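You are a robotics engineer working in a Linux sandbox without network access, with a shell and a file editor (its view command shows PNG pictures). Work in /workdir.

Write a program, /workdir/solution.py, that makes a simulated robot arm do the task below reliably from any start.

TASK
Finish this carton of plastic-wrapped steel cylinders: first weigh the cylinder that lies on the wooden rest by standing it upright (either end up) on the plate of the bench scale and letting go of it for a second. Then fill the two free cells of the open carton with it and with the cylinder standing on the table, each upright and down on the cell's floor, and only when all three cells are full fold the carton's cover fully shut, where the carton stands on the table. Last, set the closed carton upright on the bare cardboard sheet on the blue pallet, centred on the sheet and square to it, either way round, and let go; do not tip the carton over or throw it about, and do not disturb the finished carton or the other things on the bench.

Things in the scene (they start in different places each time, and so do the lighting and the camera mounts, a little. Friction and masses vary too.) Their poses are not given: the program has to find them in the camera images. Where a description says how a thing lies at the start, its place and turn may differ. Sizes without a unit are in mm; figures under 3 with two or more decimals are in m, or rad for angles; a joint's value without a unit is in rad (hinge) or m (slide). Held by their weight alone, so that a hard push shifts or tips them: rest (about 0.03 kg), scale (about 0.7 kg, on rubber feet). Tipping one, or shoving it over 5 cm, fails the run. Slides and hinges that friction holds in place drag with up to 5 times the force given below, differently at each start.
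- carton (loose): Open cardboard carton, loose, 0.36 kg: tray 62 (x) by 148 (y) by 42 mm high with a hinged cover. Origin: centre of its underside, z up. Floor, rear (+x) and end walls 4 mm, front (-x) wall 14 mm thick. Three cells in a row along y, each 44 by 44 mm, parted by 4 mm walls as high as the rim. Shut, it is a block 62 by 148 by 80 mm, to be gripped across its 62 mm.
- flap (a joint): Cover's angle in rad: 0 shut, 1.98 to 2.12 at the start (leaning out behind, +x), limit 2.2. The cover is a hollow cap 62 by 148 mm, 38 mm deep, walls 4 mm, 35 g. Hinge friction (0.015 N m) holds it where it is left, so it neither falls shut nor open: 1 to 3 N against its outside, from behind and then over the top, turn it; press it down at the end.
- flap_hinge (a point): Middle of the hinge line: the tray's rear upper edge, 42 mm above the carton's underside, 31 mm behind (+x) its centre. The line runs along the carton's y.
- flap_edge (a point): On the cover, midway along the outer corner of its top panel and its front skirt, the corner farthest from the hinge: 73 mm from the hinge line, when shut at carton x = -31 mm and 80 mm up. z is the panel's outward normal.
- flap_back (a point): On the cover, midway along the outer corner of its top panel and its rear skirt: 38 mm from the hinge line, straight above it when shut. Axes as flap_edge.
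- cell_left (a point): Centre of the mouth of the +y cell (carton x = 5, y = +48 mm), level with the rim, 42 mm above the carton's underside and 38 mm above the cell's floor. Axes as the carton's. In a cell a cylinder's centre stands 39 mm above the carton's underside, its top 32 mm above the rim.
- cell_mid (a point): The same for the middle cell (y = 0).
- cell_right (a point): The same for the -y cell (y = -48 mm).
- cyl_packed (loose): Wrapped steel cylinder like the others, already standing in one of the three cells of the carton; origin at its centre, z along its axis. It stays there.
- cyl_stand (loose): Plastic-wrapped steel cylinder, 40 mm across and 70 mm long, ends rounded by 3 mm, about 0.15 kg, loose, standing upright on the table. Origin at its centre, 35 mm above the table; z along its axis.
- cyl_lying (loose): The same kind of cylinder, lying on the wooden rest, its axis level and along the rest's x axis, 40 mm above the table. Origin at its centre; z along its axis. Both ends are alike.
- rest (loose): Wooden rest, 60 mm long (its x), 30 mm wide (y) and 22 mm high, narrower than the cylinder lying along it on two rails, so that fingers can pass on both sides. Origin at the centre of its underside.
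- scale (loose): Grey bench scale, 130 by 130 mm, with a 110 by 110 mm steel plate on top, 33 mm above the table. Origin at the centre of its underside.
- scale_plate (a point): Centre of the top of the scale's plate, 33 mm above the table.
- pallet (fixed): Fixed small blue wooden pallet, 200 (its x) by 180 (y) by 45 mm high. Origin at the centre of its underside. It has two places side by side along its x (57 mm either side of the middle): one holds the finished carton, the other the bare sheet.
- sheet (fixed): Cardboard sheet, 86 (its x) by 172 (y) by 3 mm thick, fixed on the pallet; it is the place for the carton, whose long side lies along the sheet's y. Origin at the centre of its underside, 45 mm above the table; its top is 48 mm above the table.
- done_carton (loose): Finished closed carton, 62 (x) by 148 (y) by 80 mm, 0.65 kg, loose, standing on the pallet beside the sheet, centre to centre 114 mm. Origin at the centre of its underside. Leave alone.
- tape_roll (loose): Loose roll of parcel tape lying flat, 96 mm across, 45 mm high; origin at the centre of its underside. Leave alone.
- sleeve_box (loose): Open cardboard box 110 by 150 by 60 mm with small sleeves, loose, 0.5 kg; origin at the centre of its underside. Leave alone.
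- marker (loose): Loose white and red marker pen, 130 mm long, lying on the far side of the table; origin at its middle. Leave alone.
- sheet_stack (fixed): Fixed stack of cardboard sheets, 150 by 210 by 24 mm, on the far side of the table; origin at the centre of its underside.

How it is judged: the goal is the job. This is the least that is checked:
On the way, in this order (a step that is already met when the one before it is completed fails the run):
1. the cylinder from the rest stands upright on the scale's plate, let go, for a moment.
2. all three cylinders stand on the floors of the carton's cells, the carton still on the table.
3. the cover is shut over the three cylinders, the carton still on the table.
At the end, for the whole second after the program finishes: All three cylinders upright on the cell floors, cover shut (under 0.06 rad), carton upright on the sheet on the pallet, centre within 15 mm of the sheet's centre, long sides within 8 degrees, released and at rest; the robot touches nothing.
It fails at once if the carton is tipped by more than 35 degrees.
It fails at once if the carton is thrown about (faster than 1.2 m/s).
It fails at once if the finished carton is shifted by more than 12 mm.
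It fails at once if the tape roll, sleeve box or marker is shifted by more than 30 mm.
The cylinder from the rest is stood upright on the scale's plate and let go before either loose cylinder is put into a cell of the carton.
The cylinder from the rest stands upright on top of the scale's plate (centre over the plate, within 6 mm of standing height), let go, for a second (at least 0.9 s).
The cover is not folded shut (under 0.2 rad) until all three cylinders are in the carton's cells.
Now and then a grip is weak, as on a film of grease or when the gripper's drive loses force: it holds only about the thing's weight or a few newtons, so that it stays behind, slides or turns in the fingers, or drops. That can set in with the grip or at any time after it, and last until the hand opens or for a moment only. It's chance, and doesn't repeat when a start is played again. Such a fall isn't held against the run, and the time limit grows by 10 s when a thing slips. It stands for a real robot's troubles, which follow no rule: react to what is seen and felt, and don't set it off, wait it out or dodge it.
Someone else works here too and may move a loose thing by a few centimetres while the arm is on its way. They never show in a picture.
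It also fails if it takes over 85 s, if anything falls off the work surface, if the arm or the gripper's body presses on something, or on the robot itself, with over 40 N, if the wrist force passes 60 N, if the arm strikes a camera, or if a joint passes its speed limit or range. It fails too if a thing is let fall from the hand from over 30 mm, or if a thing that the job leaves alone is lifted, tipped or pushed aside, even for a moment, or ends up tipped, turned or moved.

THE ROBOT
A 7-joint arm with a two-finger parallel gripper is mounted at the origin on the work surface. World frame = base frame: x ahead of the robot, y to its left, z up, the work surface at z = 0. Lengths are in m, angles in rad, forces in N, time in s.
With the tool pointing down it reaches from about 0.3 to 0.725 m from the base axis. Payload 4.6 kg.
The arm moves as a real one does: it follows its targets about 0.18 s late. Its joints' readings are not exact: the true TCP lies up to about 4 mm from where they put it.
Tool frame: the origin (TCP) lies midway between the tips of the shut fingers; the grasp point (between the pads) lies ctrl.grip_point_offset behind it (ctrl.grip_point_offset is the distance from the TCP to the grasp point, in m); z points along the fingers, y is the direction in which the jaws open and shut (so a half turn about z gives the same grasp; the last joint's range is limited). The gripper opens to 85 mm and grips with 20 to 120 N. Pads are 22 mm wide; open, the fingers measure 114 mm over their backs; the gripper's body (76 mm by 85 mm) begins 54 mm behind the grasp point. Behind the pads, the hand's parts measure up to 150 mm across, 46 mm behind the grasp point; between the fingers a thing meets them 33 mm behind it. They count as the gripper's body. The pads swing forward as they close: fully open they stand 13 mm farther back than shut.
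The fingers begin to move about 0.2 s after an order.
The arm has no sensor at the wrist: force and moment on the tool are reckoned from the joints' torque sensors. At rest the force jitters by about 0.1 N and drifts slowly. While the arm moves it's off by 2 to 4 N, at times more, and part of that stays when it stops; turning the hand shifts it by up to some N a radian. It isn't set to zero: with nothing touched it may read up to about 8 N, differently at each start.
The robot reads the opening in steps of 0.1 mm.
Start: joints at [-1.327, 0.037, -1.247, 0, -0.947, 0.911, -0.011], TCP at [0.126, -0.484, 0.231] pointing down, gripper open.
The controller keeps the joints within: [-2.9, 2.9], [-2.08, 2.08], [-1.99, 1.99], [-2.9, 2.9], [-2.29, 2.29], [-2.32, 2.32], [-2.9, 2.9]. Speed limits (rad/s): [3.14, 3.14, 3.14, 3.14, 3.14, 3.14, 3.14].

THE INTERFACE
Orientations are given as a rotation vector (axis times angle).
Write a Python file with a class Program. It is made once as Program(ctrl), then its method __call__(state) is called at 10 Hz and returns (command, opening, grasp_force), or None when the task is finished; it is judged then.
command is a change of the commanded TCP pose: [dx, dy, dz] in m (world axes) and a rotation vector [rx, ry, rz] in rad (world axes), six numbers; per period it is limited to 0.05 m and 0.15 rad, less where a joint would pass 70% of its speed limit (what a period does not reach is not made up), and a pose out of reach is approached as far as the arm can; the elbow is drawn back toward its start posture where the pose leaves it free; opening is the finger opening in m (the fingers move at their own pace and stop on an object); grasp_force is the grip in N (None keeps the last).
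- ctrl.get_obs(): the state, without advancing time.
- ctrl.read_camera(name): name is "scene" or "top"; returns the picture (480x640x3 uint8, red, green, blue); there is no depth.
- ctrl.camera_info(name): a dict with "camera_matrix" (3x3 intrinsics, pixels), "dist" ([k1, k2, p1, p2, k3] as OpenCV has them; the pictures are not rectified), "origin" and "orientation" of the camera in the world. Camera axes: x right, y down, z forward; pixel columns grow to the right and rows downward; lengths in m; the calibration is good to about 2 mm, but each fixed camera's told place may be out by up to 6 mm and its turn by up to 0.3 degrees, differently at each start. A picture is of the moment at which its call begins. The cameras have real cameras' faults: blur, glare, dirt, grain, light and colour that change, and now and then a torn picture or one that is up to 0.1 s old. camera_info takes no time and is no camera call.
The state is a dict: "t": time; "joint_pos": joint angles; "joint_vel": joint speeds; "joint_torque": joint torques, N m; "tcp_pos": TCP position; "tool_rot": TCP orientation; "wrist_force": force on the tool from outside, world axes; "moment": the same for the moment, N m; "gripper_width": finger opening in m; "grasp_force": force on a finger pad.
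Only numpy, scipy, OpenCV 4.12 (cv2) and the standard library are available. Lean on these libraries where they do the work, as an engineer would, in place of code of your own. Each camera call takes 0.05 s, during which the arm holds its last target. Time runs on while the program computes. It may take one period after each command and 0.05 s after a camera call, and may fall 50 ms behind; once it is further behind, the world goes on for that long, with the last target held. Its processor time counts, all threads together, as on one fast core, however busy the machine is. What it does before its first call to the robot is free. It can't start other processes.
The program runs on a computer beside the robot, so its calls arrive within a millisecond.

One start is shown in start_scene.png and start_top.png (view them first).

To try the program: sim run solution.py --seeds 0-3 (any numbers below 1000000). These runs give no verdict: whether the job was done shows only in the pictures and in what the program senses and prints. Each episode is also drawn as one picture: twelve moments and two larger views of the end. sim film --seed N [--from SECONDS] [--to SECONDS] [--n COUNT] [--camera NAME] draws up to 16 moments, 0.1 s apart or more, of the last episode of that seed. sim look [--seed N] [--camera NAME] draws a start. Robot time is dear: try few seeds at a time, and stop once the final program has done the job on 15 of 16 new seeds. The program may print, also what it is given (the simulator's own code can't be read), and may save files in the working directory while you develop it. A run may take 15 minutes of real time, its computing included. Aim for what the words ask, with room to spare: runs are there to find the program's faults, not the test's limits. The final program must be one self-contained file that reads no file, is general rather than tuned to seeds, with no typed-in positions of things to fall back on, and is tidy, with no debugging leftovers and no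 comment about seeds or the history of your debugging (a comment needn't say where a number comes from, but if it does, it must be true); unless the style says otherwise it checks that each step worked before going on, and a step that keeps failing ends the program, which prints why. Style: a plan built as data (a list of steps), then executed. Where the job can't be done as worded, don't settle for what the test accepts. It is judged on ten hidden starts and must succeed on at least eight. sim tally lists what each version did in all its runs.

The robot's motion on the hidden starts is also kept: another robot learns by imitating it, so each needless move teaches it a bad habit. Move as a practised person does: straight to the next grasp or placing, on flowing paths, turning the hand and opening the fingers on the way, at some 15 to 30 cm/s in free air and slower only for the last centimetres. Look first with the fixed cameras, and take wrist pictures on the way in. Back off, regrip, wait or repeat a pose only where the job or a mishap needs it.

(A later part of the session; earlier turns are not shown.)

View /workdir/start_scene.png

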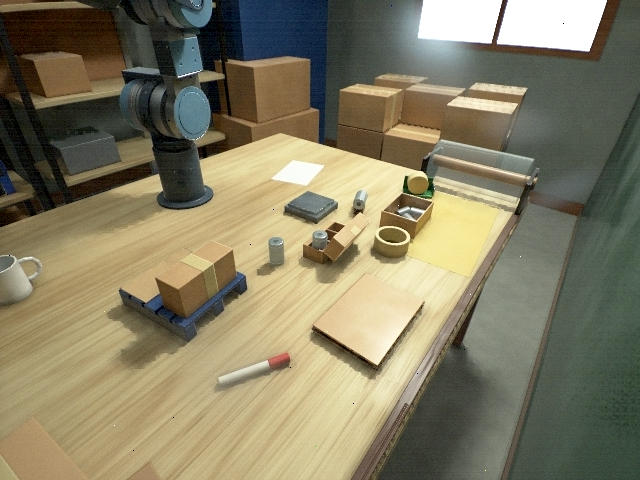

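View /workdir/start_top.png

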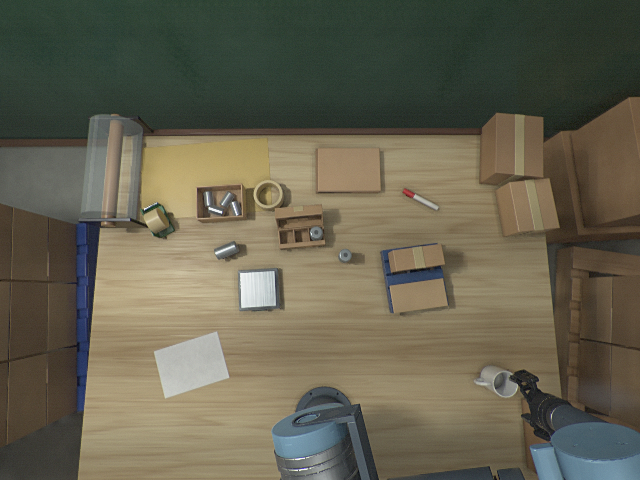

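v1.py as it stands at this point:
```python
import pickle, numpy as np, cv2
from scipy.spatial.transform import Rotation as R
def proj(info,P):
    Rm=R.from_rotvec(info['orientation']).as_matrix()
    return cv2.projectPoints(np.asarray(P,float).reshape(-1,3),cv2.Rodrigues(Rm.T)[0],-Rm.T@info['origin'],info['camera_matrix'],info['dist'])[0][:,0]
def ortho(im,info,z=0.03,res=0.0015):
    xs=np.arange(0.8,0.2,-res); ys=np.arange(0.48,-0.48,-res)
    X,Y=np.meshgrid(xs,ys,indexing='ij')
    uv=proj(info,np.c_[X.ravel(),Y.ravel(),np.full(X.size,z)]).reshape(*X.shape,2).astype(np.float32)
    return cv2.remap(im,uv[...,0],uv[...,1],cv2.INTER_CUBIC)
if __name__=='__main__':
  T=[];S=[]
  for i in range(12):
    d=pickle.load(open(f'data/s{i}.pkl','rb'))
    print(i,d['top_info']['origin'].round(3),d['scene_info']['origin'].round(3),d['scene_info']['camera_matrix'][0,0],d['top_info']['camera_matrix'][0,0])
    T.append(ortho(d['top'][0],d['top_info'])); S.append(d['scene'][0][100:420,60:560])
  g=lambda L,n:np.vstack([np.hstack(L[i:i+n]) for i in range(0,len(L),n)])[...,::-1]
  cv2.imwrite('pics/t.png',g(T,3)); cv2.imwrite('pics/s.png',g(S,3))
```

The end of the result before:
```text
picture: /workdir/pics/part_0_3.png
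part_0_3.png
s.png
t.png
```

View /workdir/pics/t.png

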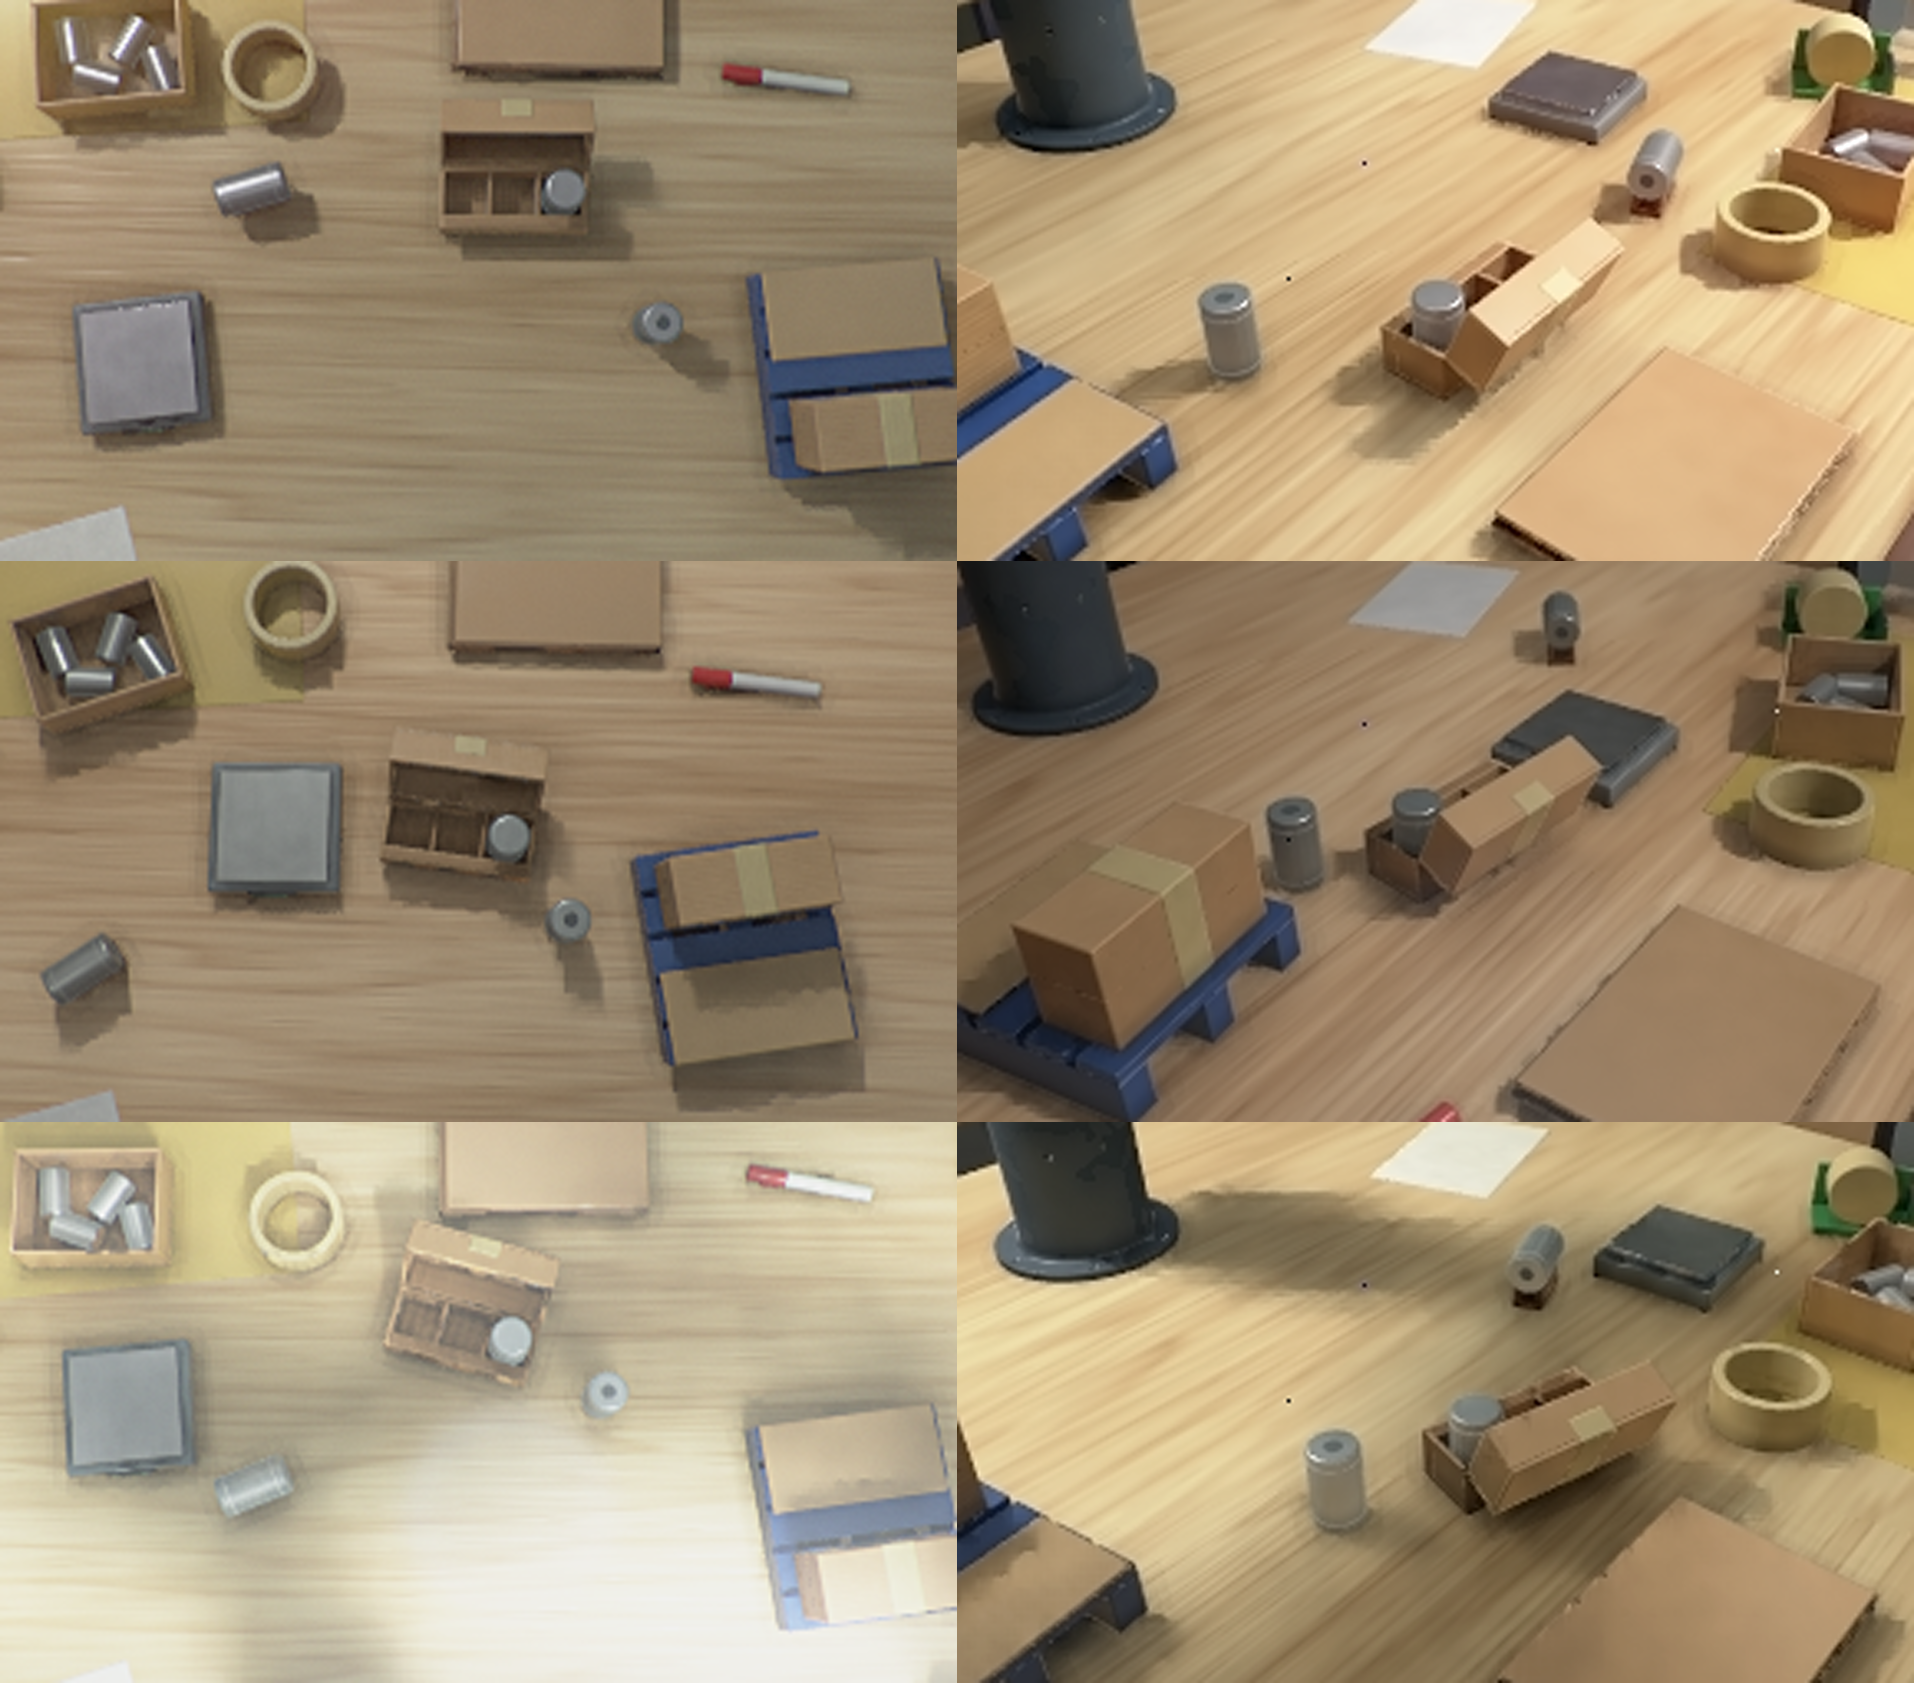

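```bash
cd /workdir; cat > exp1.py <<'E'
import numpy as np, pickle
from scipy.spatial.transform import Rotation as R
def ori(yaw,tilt):  # jaw axis at yaw; tilt about jaw
    y=np.array([np.cos(yaw),np.sin(yaw),0]); z=np.array([0,0,-1.]); 
    return R.from_rotvec(y*tilt)*R.from_matrix(np.c_[np.cross(y,z),y,z])
class Program:
    def __init__(s, ctrl):
        s.c=ctrl; s.g=s.run(); s.log=[]; s.pics=[]; s.w=0.085
    def __call__(s, st):
        s.st=st; s.log.append((st,getattr(s,'p',None)))
        try: return next(s.g)
        except StopIteration:
            pickle.dump((s.log,s.pics,{n:s.c.camera_info(n) for n in('scene','top')}),open('data/exp1.pkl','wb')); return None
    def go(s,p,r,T,cam=False):
        p0,r0=s.p,s.r; n=int(T*10); rv=(r*r0.inv()).as_rotvec()
        for i in range(1,n+1):
            u=i/n; u=u*u*(3-2*u)
            pn=p0+(np.array(p)-p0)*u; rn=R.from_rotvec(rv*u)*r0
            c=np.r_[pn-s.p,(rn*s.r.inv()).as_rotvec()]; s.p,s.r=pn,rn
            if cam: s.c.read_camera('scene')
            yield c,s.w,40
        for i in range(8): yield np.zeros(6),s.w,40
        s.pics.append((s.st,s.c.read_camera('scene'),s.c.read_camera('top')))
        print(round(s.st['t'],2),(s.st['tcp_pos']-s.p).round(4),(R.from_rotvec(s.st['tool_rot'])*s.r.inv()).as_rotvec().round(3),s.st['joint_pos'].round(2),s.st['wrist_force'].round(1))
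    def run(s):
        s.p=s.st['tcp_pos'].copy(); s.r=R.from_rotvec(s.st['tool_rot'])
        print(s.r.as_matrix())
        yield from s.go([0.45,-0.1,0.22],ori(np.pi,0),2.5)
        yield from s.go([0.45,0.33,0.12],ori(np.pi,0.78),2.5,True)
        s.w=0.04
        yield from s.go([0.35,0.33,0.12],ori(np.pi,-0.9),2.5)
        yield from s.go([0.6,0.33,0.12],ori(np.pi,-0.9),1.5)
        yield from s.go([0.55,0.05,0.15],ori(np.pi,0),2)
        s.w=0.0
        yield from s.go([0.72,0.05,0.15],ori(np.pi,0),1.5)
        s.w=0.062
        yield from s.go([0.7,-0.3,0.2],ori(np.pi+0.65,0),2)
E
sim run exp1.py --seeds 1; python3 - <<'E'
import pickle,numpy as np,cv2
log,pics,info=pickle.load(open('/workdir/data/exp1.pkl','rb'))
L=[np.vstack(p[1:]) for p in pics]; L.append(L[0]*0)
cv2.imwrite('/workdir/pics/t.png',cv2.resize(np.vstack([np.hstack(L[:4]),np.hstack(L[4:])])[...,::-1],None,fx=.78,fy=.78,interpolation=cv2.INTER_AREA))
for st,p in log[1:75]: print(round(st['t'],3),((p-st['tcp_pos'])*1000).round(1),p.round(3),st['wrist_force'].round(1),st['moment'].round(2),st['gripper_width'])
E
```

View /workdir/pics/t.png

```text
seed 1: ran (23.46 s, 0.11 s of it while the program computed)
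  peaks (forces smoothed over 0.04 s; joint_speed as a share of its limit): {'wrist_N': 0.63, 'joint_speed': 0.34}
  printed:
    [[ 2.52035395e-01 -9.67718011e-01 -1.04463280e-04]
     [-9.67717808e-01 -2.52035410e-01  6.29348009e-04]
     [-6.35359850e-04 -5.75269974e-05 -9.99999797e-01]]
    3.3 [-0.     -0.0002  0.0002] [-0.001  0.    -0.   ] [-0.23 -0.09 -1.38 -0.   -1.01  0.84  1.34] [-2.4 -2.6 -0.6]
    8.0 [-0.     -0.      0.0001] [-0.001 -0.     0.   ] [ 0.96  0.99 -0.59 -0.51 -0.62  1.57  2.37] [ 0.2 -1.1  1.7]
    11.4 [-0.0001 -0.0002  0.0001] [-0.001  0.     0.   ] [-0.21 -0.09 -1.99  0.87 -1.47  0.06  1.18] [ 1.7 -2.1 -3.7]
    13.8 [ 0.0001 -0.0002  0.0003] [-0.001  0.    -0.   ] [-0.09  0.55 -1.25  0.9  -0.93  0.57  1.33] [-1.2 -2.3 -3.2]
    16.7 [ 0.     -0.0002  0.0002] [-0.001  0.    -0.   ] [ 0.08  0.22 -1.22 -0.   -0.91  0.79  1.65] [-0.9 -0.4 -0.3]
    19.1 [ 0.0001 -0.0002  0.    ] [-0.001  0.    -0.   ] [ 0.06  0.82 -0.55 -0.   -0.54  1.24  1.63] [-1.  -2.8 -0.6]
    22.0 [-0.     -0.0003  0.0002] [-0.001 -0.    -0.   ] [-0.41  1.12 -0.12 -0.   -0.16  1.74  0.51] [ 0.6  0.4 -0.6]
seed 1 drawn, picture: /workdir/pics/film_13_1.png
1 run
0.1 [ 1.5  1.8 -0.3] [ 0.128 -0.482  0.231] [-0.2 -2.1 -0.5] [-0.01  0.   -0.01] 0.085408
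0.2 [ 4.9  6.1 -0.7] [ 0.132 -0.477  0.231] [-0.2 -2.5 -1.4] [0.05 0.   0.01] 0.085408
0.3 [ 9.  10.9 -0.7] [ 0.139 -0.468  0.231] [-0.7 -1.9 -0.3] [-0.04  0.03 -0.02] 0.085
0.4 [13.  15.7 -0.8] [ 0.148 -0.457  0.23 ] [-1.1 -2.6  0.3] [-0.1   0.04 -0.06] 0.085
0.5 [16.7 20.3 -0.9] [ 0.16  -0.444  0.23 ] [-1.6 -3.1 -0.2] [-0.06  0.05 -0.11] 0.085
0.6 [20.1 24.5 -1.1] [ 0.173 -0.428  0.229] [-0.4 -2.7 -1.4] [ 0.05  0.01 -0.  ] 0.085
0.7 [23.1 28.4 -1.3] [ 0.188 -0.41   0.229] [-1.5 -3.7 -1.7] [ 0.02  0.03 -0.09] 0.085
0.8 [25.6 31.7 -1.4] [ 0.204 -0.391  0.228] [-1.4 -3.4 -1. ] [-0.01  0.03 -0.08] 0.085
0.9 [27.8 34.5 -1.5] [ 0.222 -0.37   0.228] [-0.9 -2.3  0.1] [-0.08  0.03 -0.05] 0.085
1.0 [29.5 36.8 -1.6] [ 0.24  -0.349  0.227] [-1.8 -3.6  0.1] [-0.08  0.06 -0.11] 0.085
1.1 [30.8 38.5 -1.6] [ 0.259 -0.326  0.227] [-0.9 -3.1 -1.2] [ 0.03  0.01 -0.01] 0.085
1.2 [31.8 39.8 -1.6] [ 0.278 -0.303  0.226] [-1.2 -2.9 -0.3] [-0.06  0.03 -0.05] 0.085
1.3 [32.3 40.5 -1.6] [ 0.298 -0.28   0.225] [-1.4 -2.5  0.6] [-0.1   0.04 -0.08] 0.085
1.4 [32.4 40.8 -1.6] [ 0.317 -0.257  0.225] [-0.8 -3.7 -0.9] [-0.02  0.01 -0.03] 0.085
1.5 [32.2 40.5 -1.6] [ 0.336 -0.235  0.224] [-1.1 -2.6 -1. ] [ 0.01  0.02 -0.05] 0.085
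1.6 [31.7 39.5 -1.6] [ 0.354 -0.213  0.223] [-0.8 -3.3 -0. ] [-0.08 -0.   -0.02] 0.085
1.7 [31.4 37.7 -1. ] [ 0.372 -0.193  0.223] [-1.6 -3.2 -0.9] [-0.02  0.03 -0.06] 0.085
1.8 [29.6 36.  -0.8] [ 0.388 -0.173  0.222] [-1.5 -2.6 -1. ] [ 0.04  0.   -0.07] 0.085
1.9 [27.7 33.5 -0.8] [ 0.403 -0.156  0.222] [-0.2 -3.5 -0.7] [-0.01 -0.01  0.03] 0.085
2.0 [25.4 30.5 -0.7] [ 0.416 -0.14   0.221] [-0.9 -2.7 -0.1] [-0.07  0.02 -0.02] 0.085
2.1 [22.6 26.9 -0.6] [ 0.428 -0.126  0.221] [-1.2 -2.6 -0.7] [ 0.02  0.   -0.05] 0.085
2.2 [19.4 22.8 -0.5] [ 0.437 -0.115  0.22 ] [-0.6 -3.2 -0.9] [-0.01 -0.01  0.01] 0.085
2.3 [15.7 18.1 -0.4] [ 0.444 -0.107  0.22 ] [-1.5 -2.5 -0.4] [-0.03  0.02 -0.09] 0.085
2.4 [11.6 12.9 -0.2] [ 0.448 -0.102  0.22 ] [-0.9 -2.4 -0.7] [ 0.03 -0.   -0.01] 0.085
2.5 [ 6.9  7.4 -0.1] [ 0.45 -0.1   0.22] [-1.9 -2.4 -1.2] [ 0.05  0.01 -0.12] 0.085
2.6 [ 3.1  3.3 -0.1] [ 0.45 -0.1   0.22] [-1.4 -2.2 -1.4] [ 0.06 -0.01 -0.07] 0.085
2.7 [ 1.3  1.4 -0.2] [ 0.45 -0.1   0.22] [-1.8 -2.4 -0.7] [ 0.01  0.03 -0.08] 0.085
2.8 [ 0.6  0.7 -0.2] [ 0.45 -0.1   0.22] [-1.9 -2.  -1.3] [ 0.06  0.02 -0.11] 0.085
2.9 [ 0.3  0.5 -0.2] [ 0.45 -0.1   0.22] [-2.3 -2.4 -1. ] [ 0.01  0.03 -0.13] 0.085
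3.0 [ 0.1  0.4 -0.2] [ 0.45 -0.1   0.22] [-2.6 -2.6 -0.8] [ 0.01  0.05 -0.12] 0.085
3.1 [ 0.1  0.3 -0.2] [ 0.45 -0.1   0.22] [-2.5 -2.3 -0.5] [-0.01  0.06 -0.14] 0.085
3.2 [ 0.   0.3 -0.2] [ 0.45 -0.1   0.22] [-2.2 -2.3 -0.5] [-0.02  0.04 -0.12] 0.085
3.3 [ 0.   0.2 -0.2] [ 0.45 -0.1   0.22] [-2.4 -2.6 -0.6] [-0.01  0.05 -0.12] 0.085
3.6 [-0.1  2.  -0.7] [ 0.45  -0.098  0.22 ] [-1.7 -2.5 -0.9] [-0.01  0.03 -0.07] 0.085
3.75 [-0.2  6.1 -2. ] [ 0.45  -0.092  0.218] [-1.  -2.6 -1.6] [ 0.06 -0.   -0.03] 0.085
3.9 [-0.5 10.7 -2.9] [ 0.45  -0.083  0.216] [-0.9 -3.6  0.7] [-0.14  0.03  0.01] 0.085
4.05 [-0.2 15.  -3.7] [ 0.45  -0.07   0.213] [-0.5 -3.6 -0.1] [-0.07  0.01  0.05] 0.085
4.2 [-0.2 18.9 -4.6] [ 0.45  -0.055  0.21 ] [-0.9 -4.6 -0.1] [-0.07  0.02  0.03] 0.085
4.35 [-0.2 22.4 -5.4] [ 0.45  -0.038  0.205] [-1.4 -3.  -0.6] [ 0.04  0.   -0.05] 0.085
4.5 [-0.2 25.5 -6.1] [ 0.45  -0.018  0.201] [ 0.1 -4.3  0.7] [-0.06  0.01  0.1 ] 0.085
4.65 [-0.2 28.2 -7.2] [0.45  0.004 0.196] [-0.6 -3.7  0. ] [0.03 0.   0.01] 0.085
4.8 [-0.2 30.5 -7.5] [0.45  0.027 0.19 ] [ 0.2 -3.   0.6] [0.02 0.01 0.08] 0.085
4.95 [ 0.1 32.5 -7.4] [0.45  0.051 0.185] [-0.3 -4.  -0.5] [ 0.13 -0.01  0.06] 0.085
5.1 [ 0.2 34.  -7.5] [0.45  0.076 0.179] [ 0.7 -2.4  1. ] [0.04 0.02 0.1 ] 0.085
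5.25 [ 0.1 34.9 -7.8] [0.45  0.102 0.173] [-0.7 -2.7  0.6] [0.1  0.01 0.02] 0.085
5.4 [-0.1 35.4 -8. ] [0.45  0.128 0.167] [-0.2 -3.4  1.9] [0.05 0.04 0.05] 0.085
5.55 [-0.2 35.4 -8.2] [0.45  0.154 0.161] [-0.5 -2.6  0.6] [ 0.21  0.01 -0.01] 0.085
5.7 [-0.3 34.9 -8.2] [0.45  0.179 0.155] [-1.  -3.5  1. ] [ 0.21  0.01 -0.  ] 0.085
5.85 [-0.3 33.9 -8.1] [0.45  0.203 0.15 ] [-0.8 -3.4  0.4] [ 0.31 -0.01  0.  ] 0.085
6.0 [-0.4 32.5 -7.8] [0.45  0.226 0.144] [-0.8 -2.8  0.7] [0.31 0.01 0.  ] 0.085
6.15 [-0.4 30.6 -7.5] [0.45  0.248 0.139] [-0.7 -1.7  1.4] [ 0.28  0.02 -0.03] 0.085
6.3 [-0.3 28.2 -6.9] [0.45  0.268 0.135] [-0.6 -1.4  0.7] [ 0.34  0.01 -0.03] 0.085
6.45 [-0.3 25.4 -6.3] [0.45  0.285 0.13 ] [-0.2 -1.6  1.2] [0.34 0.02 0.01] 0.085
6.6 [-0.3 22.1 -5.5] [0.45  0.3   0.127] [-0.1 -1.5  0.8] [0.4  0.02 0.02] 0.085
6.75 [-0.2 18.5 -4.5] [0.45  0.313 0.124] [-0.7 -1.5  0.8] [ 0.43 -0.   -0.02] 0.085
6.9 [-0.1 14.4 -3.5] [0.45  0.322 0.122] [ 0.1 -1.2  0.2] [0.47 0.01 0.04] 0.085
7.05 [ 0.  10.  -2.4] [0.45  0.328 0.12 ] [ 0.5 -1.5  0.2] [0.5  0.02 0.07] 0.085
7.2 [ 0.1  5.  -1.2] [0.45 0.33 0.12] [-0.6 -1.6  1.1] [0.46 0.01 0.  ] 0.085
7.3 [ 0.1  2.4 -0.7] [0.45 0.33 0.12] [-1.  -0.9  0.6] [ 0.47 -0.01 -0.05] 0.085
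7.4 [ 0.   1.1 -0.4] [0.45 0.33 0.12] [-0.4 -1.3  1.3] [0.43 0.02 0.  ] 0.085
7.5 [ 0.   0.6 -0.4] [0.45 0.33 0.12] [-1.5 -0.6  1.2] [ 0.42 -0.02 -0.1 ] 0.085
7.6 [-0.   0.3 -0.4] [0.45 0.33 0.12] [-1.1 -0.7  1. ] [ 0.43 -0.01 -0.07] 0.085
7.7 [-0.2 -0.  -0.5] [0.45 0.33 0.12] [-0.3 -1.   1.1] [ 0.43  0.02 -0.01] 0.085
7.8 [-0.2 -0.1 -0.3] [0.45 0.33 0.12] [-0.2 -0.8  1.8] [0.38 0.04 0.  ] 0.085
7.9 [-0.   0.  -0.1] [0.45 0.33 0.12] [-0.1 -0.9  1.3] [0.4  0.03 0.01] 0.085
8.0 [ 0.   0.  -0.1] [0.45 0.33 0.12] [ 0.2 -1.1  1.7] [0.4  0.05 0.06] 0.085
8.2 [-0.4  0.2 -0.4] [0.45 0.33 0.12] [ 0.1 -0.3  1.4] [0.38 0.04 0.01] 0.085
8.3 [-1.8  0.1 -0.4] [0.448 0.33  0.12 ] [-0.4 -0.8  1.3] [0.43 0.   0.  ] 0.085
8.4 [-3.1  0.1 -0.2] [0.446 0.33  0.12 ] [-0.1  0.7  0.5] [ 0.41  0.   -0.04] 0.07276
8.5 [-4.4  0.2 -0.2] [0.443 0.33  0.12 ] [0.5 0.4 0.9] [0.39 0.04 0.02] 0.058616
8.6 [-5.8  0.3 -0.3] [0.44 0.33 0.12] [0.5 1.5 0.5] [0.36 0.03 0.02] 0.04352
8.7 [-7.2  0.4 -0.4] [0.435 0.33  0.12 ] [0.9 0.2 0.3] [0.4  0.03 0.07] 0.039984
8.8 [-8.3  0.5 -0.4] [0.431 0.33  0.12 ] [0.8 0.1 0.6] [0.32 0.04 0.07] 0.039984
8.9 [-9.3  0.6 -0.5] [0.426 0.33  0.12 ] [ 0.8 -0.5  0.3] [0.33 0.02 0.08] 0.039984
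```

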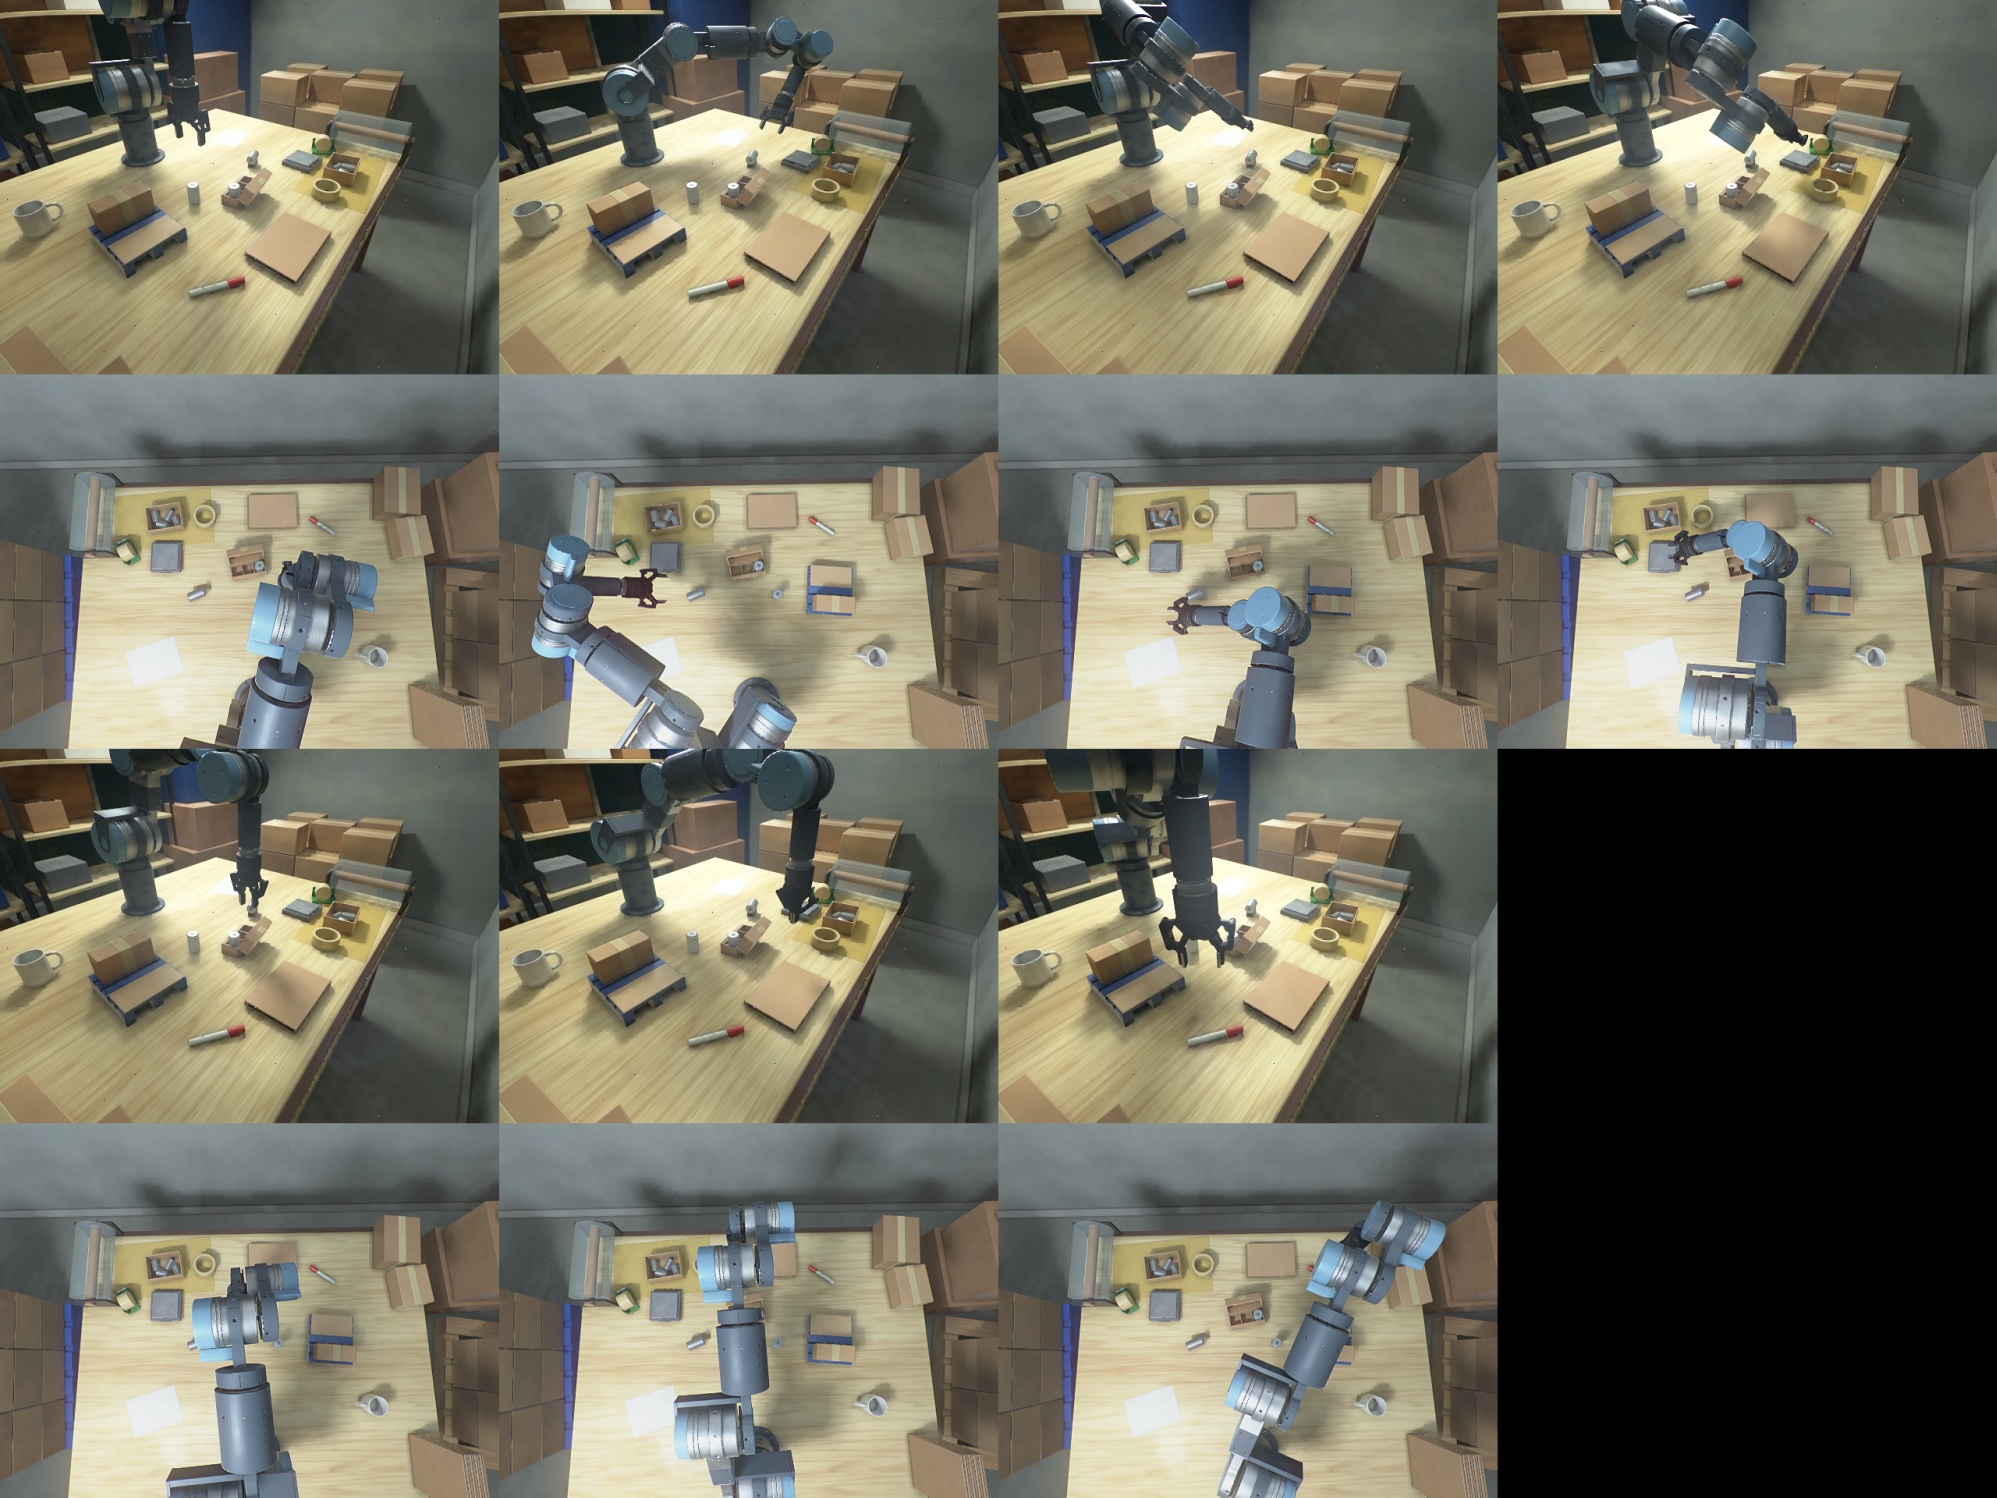

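```bash
cd /workdir; cat > fk.py <<'E'
import pickle,numpy as np
from scipy.spatial.transform import Rotation as R
from scipy.optimize import least_squares
log,pics,info=pickle.load(open('/workdir/data/exp1.pkl','rb'))
Q=np.array([s['joint_pos'] for s,_ in log]);P=np.array([s['tcp_pos'] for s,_ in log]);O=R.from_rotvec([s['tool_rot'] for s,_ in log])
import itertools
ax=np.array([[0,0,1],[0,1,0],[0,-1,0],[0,0,1],[0,-1,0],[0,1,0],[0,0,1.]])
for s4,s7 in itertools.product((1,-1),(1,-1)):
    a=ax.copy();a[3]*=s4;a[6]*=s7
    r=R.identity(len(Q));Rs=[r]
    for i in range(7): r=r*R.from_rotvec(Q[:,i:i+1]*a[i]);Rs.append(r)
    rel=(r.inv()*O); sp=(rel*rel[0].inv()).magnitude().max()
    print(s4,s7,sp,rel[0].as_rotvec())
    if sp<0.02:
        A=np.concatenate([x.as_matrix() for x in Rs],2).reshape(-1,24)
        idx=[2,3,4,6,8,9,11,12,14,15,17,20+3-0]
        x=np.linalg.lstsq(A,P.ravel(),rcond=1e-4)[0]; print(x.reshape(8,3).round(4),np.abs(A@x-P.ravel()).max())
E
python3 fk.py
```

```text
1 1 1.7034135612686932e-15 [-8.83027492e-17 -2.89517210e-18 -3.14155876e+00]
[[ 0.      0.      0.1476]
 [-0.      0.0043  0.1476]
 [-0.      0.0043  0.2773]
 [ 0.      0.0043  0.1979]
 [ 0.     -0.0024  0.1979]
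 [ 0.     -0.0024  0.1393]
 [-0.     -0.0024  0.1839]
 [-0.     -0.      0.1839]] 1.2490009027033011e-15
1 -1 3.1259842983353376 [8.76747652e-17 1.86002395e-18 3.11901819e+00]
-1 1 1.7958289414488753 [ 1.78548421e-06 -1.58179478e-04 -3.14158849e+00]
-1 -1 3.138028594154132 [2.66203896e-09 1.57061598e-04 3.11898845e+00]
```

```bash
cd /workdir; cat > v3.py <<'E'
import pickle, numpy as np, cv2
from v1 import *
T=[];S=[]
for i in (0,2,4,6,7,8,9,11):
    d=pickle.load(open(f'data/s{i}.pkl','rb'))
    row=[]
    for n,roi in (('top',np.s_[160:340,190:480]),('scene',np.s_[150:330,150:440])):
        im=np.log(cv2.GaussianBlur(d[n][0].astype(np.float32),(0,0),0.7)+8)[roi]
        c=im[...,2]-im[...,0]; e=im[...,1]-.5*(im[...,0]+im[...,2])
        row+= [np.clip((c-np.median(c))*300+100,0,255),np.clip((e-np.median(e))*800+128,0,255)]
        a=np.array(d[n],float); print(i,n,a.std(0)[roi].mean().round(1),a.mean((1,2,3)).round(1),end=' | ')
    print()
    T.append(np.hstack(row))
cv2.imwrite('pics/t.png',cv2.resize(np.vstack(T).astype(np.uint8),None,fx=1.4,fy=1.4))
E
python3 v3.py
```

View /workdir/pics/t.png

```text
0 top 1.6 [102.5 100.2 100.2  99.8] | 0 scene 8.3 [116.3 114.3 116.8 115.9] | 
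2 top 4.4 [93.6 94.7 94.5 93.5] | 2 scene 1.9 [108.6 108.9 109.2 108.8] | 
4 top 3.3 [106.3 103.2 102.9 103.2] | 4 scene 4.4 [109.8 108.3 110.5 111.8] | 
6 top 5.8 [112.8 113.  113.2 113.1] | 6 scene 2.7 [122.1 122.2 123.7 122.1] | 
7 top 1.1 [97.1 97.2 96.3 97.3] | 7 scene 0.8 [82.4 82.7 82.5 83.3] | 
8 top 4.3 [93.7 94.1 94.3 93.8] | 8 scene 0.7 [150.4 150.4 149.4 149.2] | 
9 top 6.6 [144.7 140.4 140.5 140.4] | 9 scene 1.0 [121.7 121.3 120.8 120.3] | 
11 top 12.5 [168.8 162.7 169.  168.4] | 11 scene 0.3 [99.2 99.2 99.2 99.2] |
```

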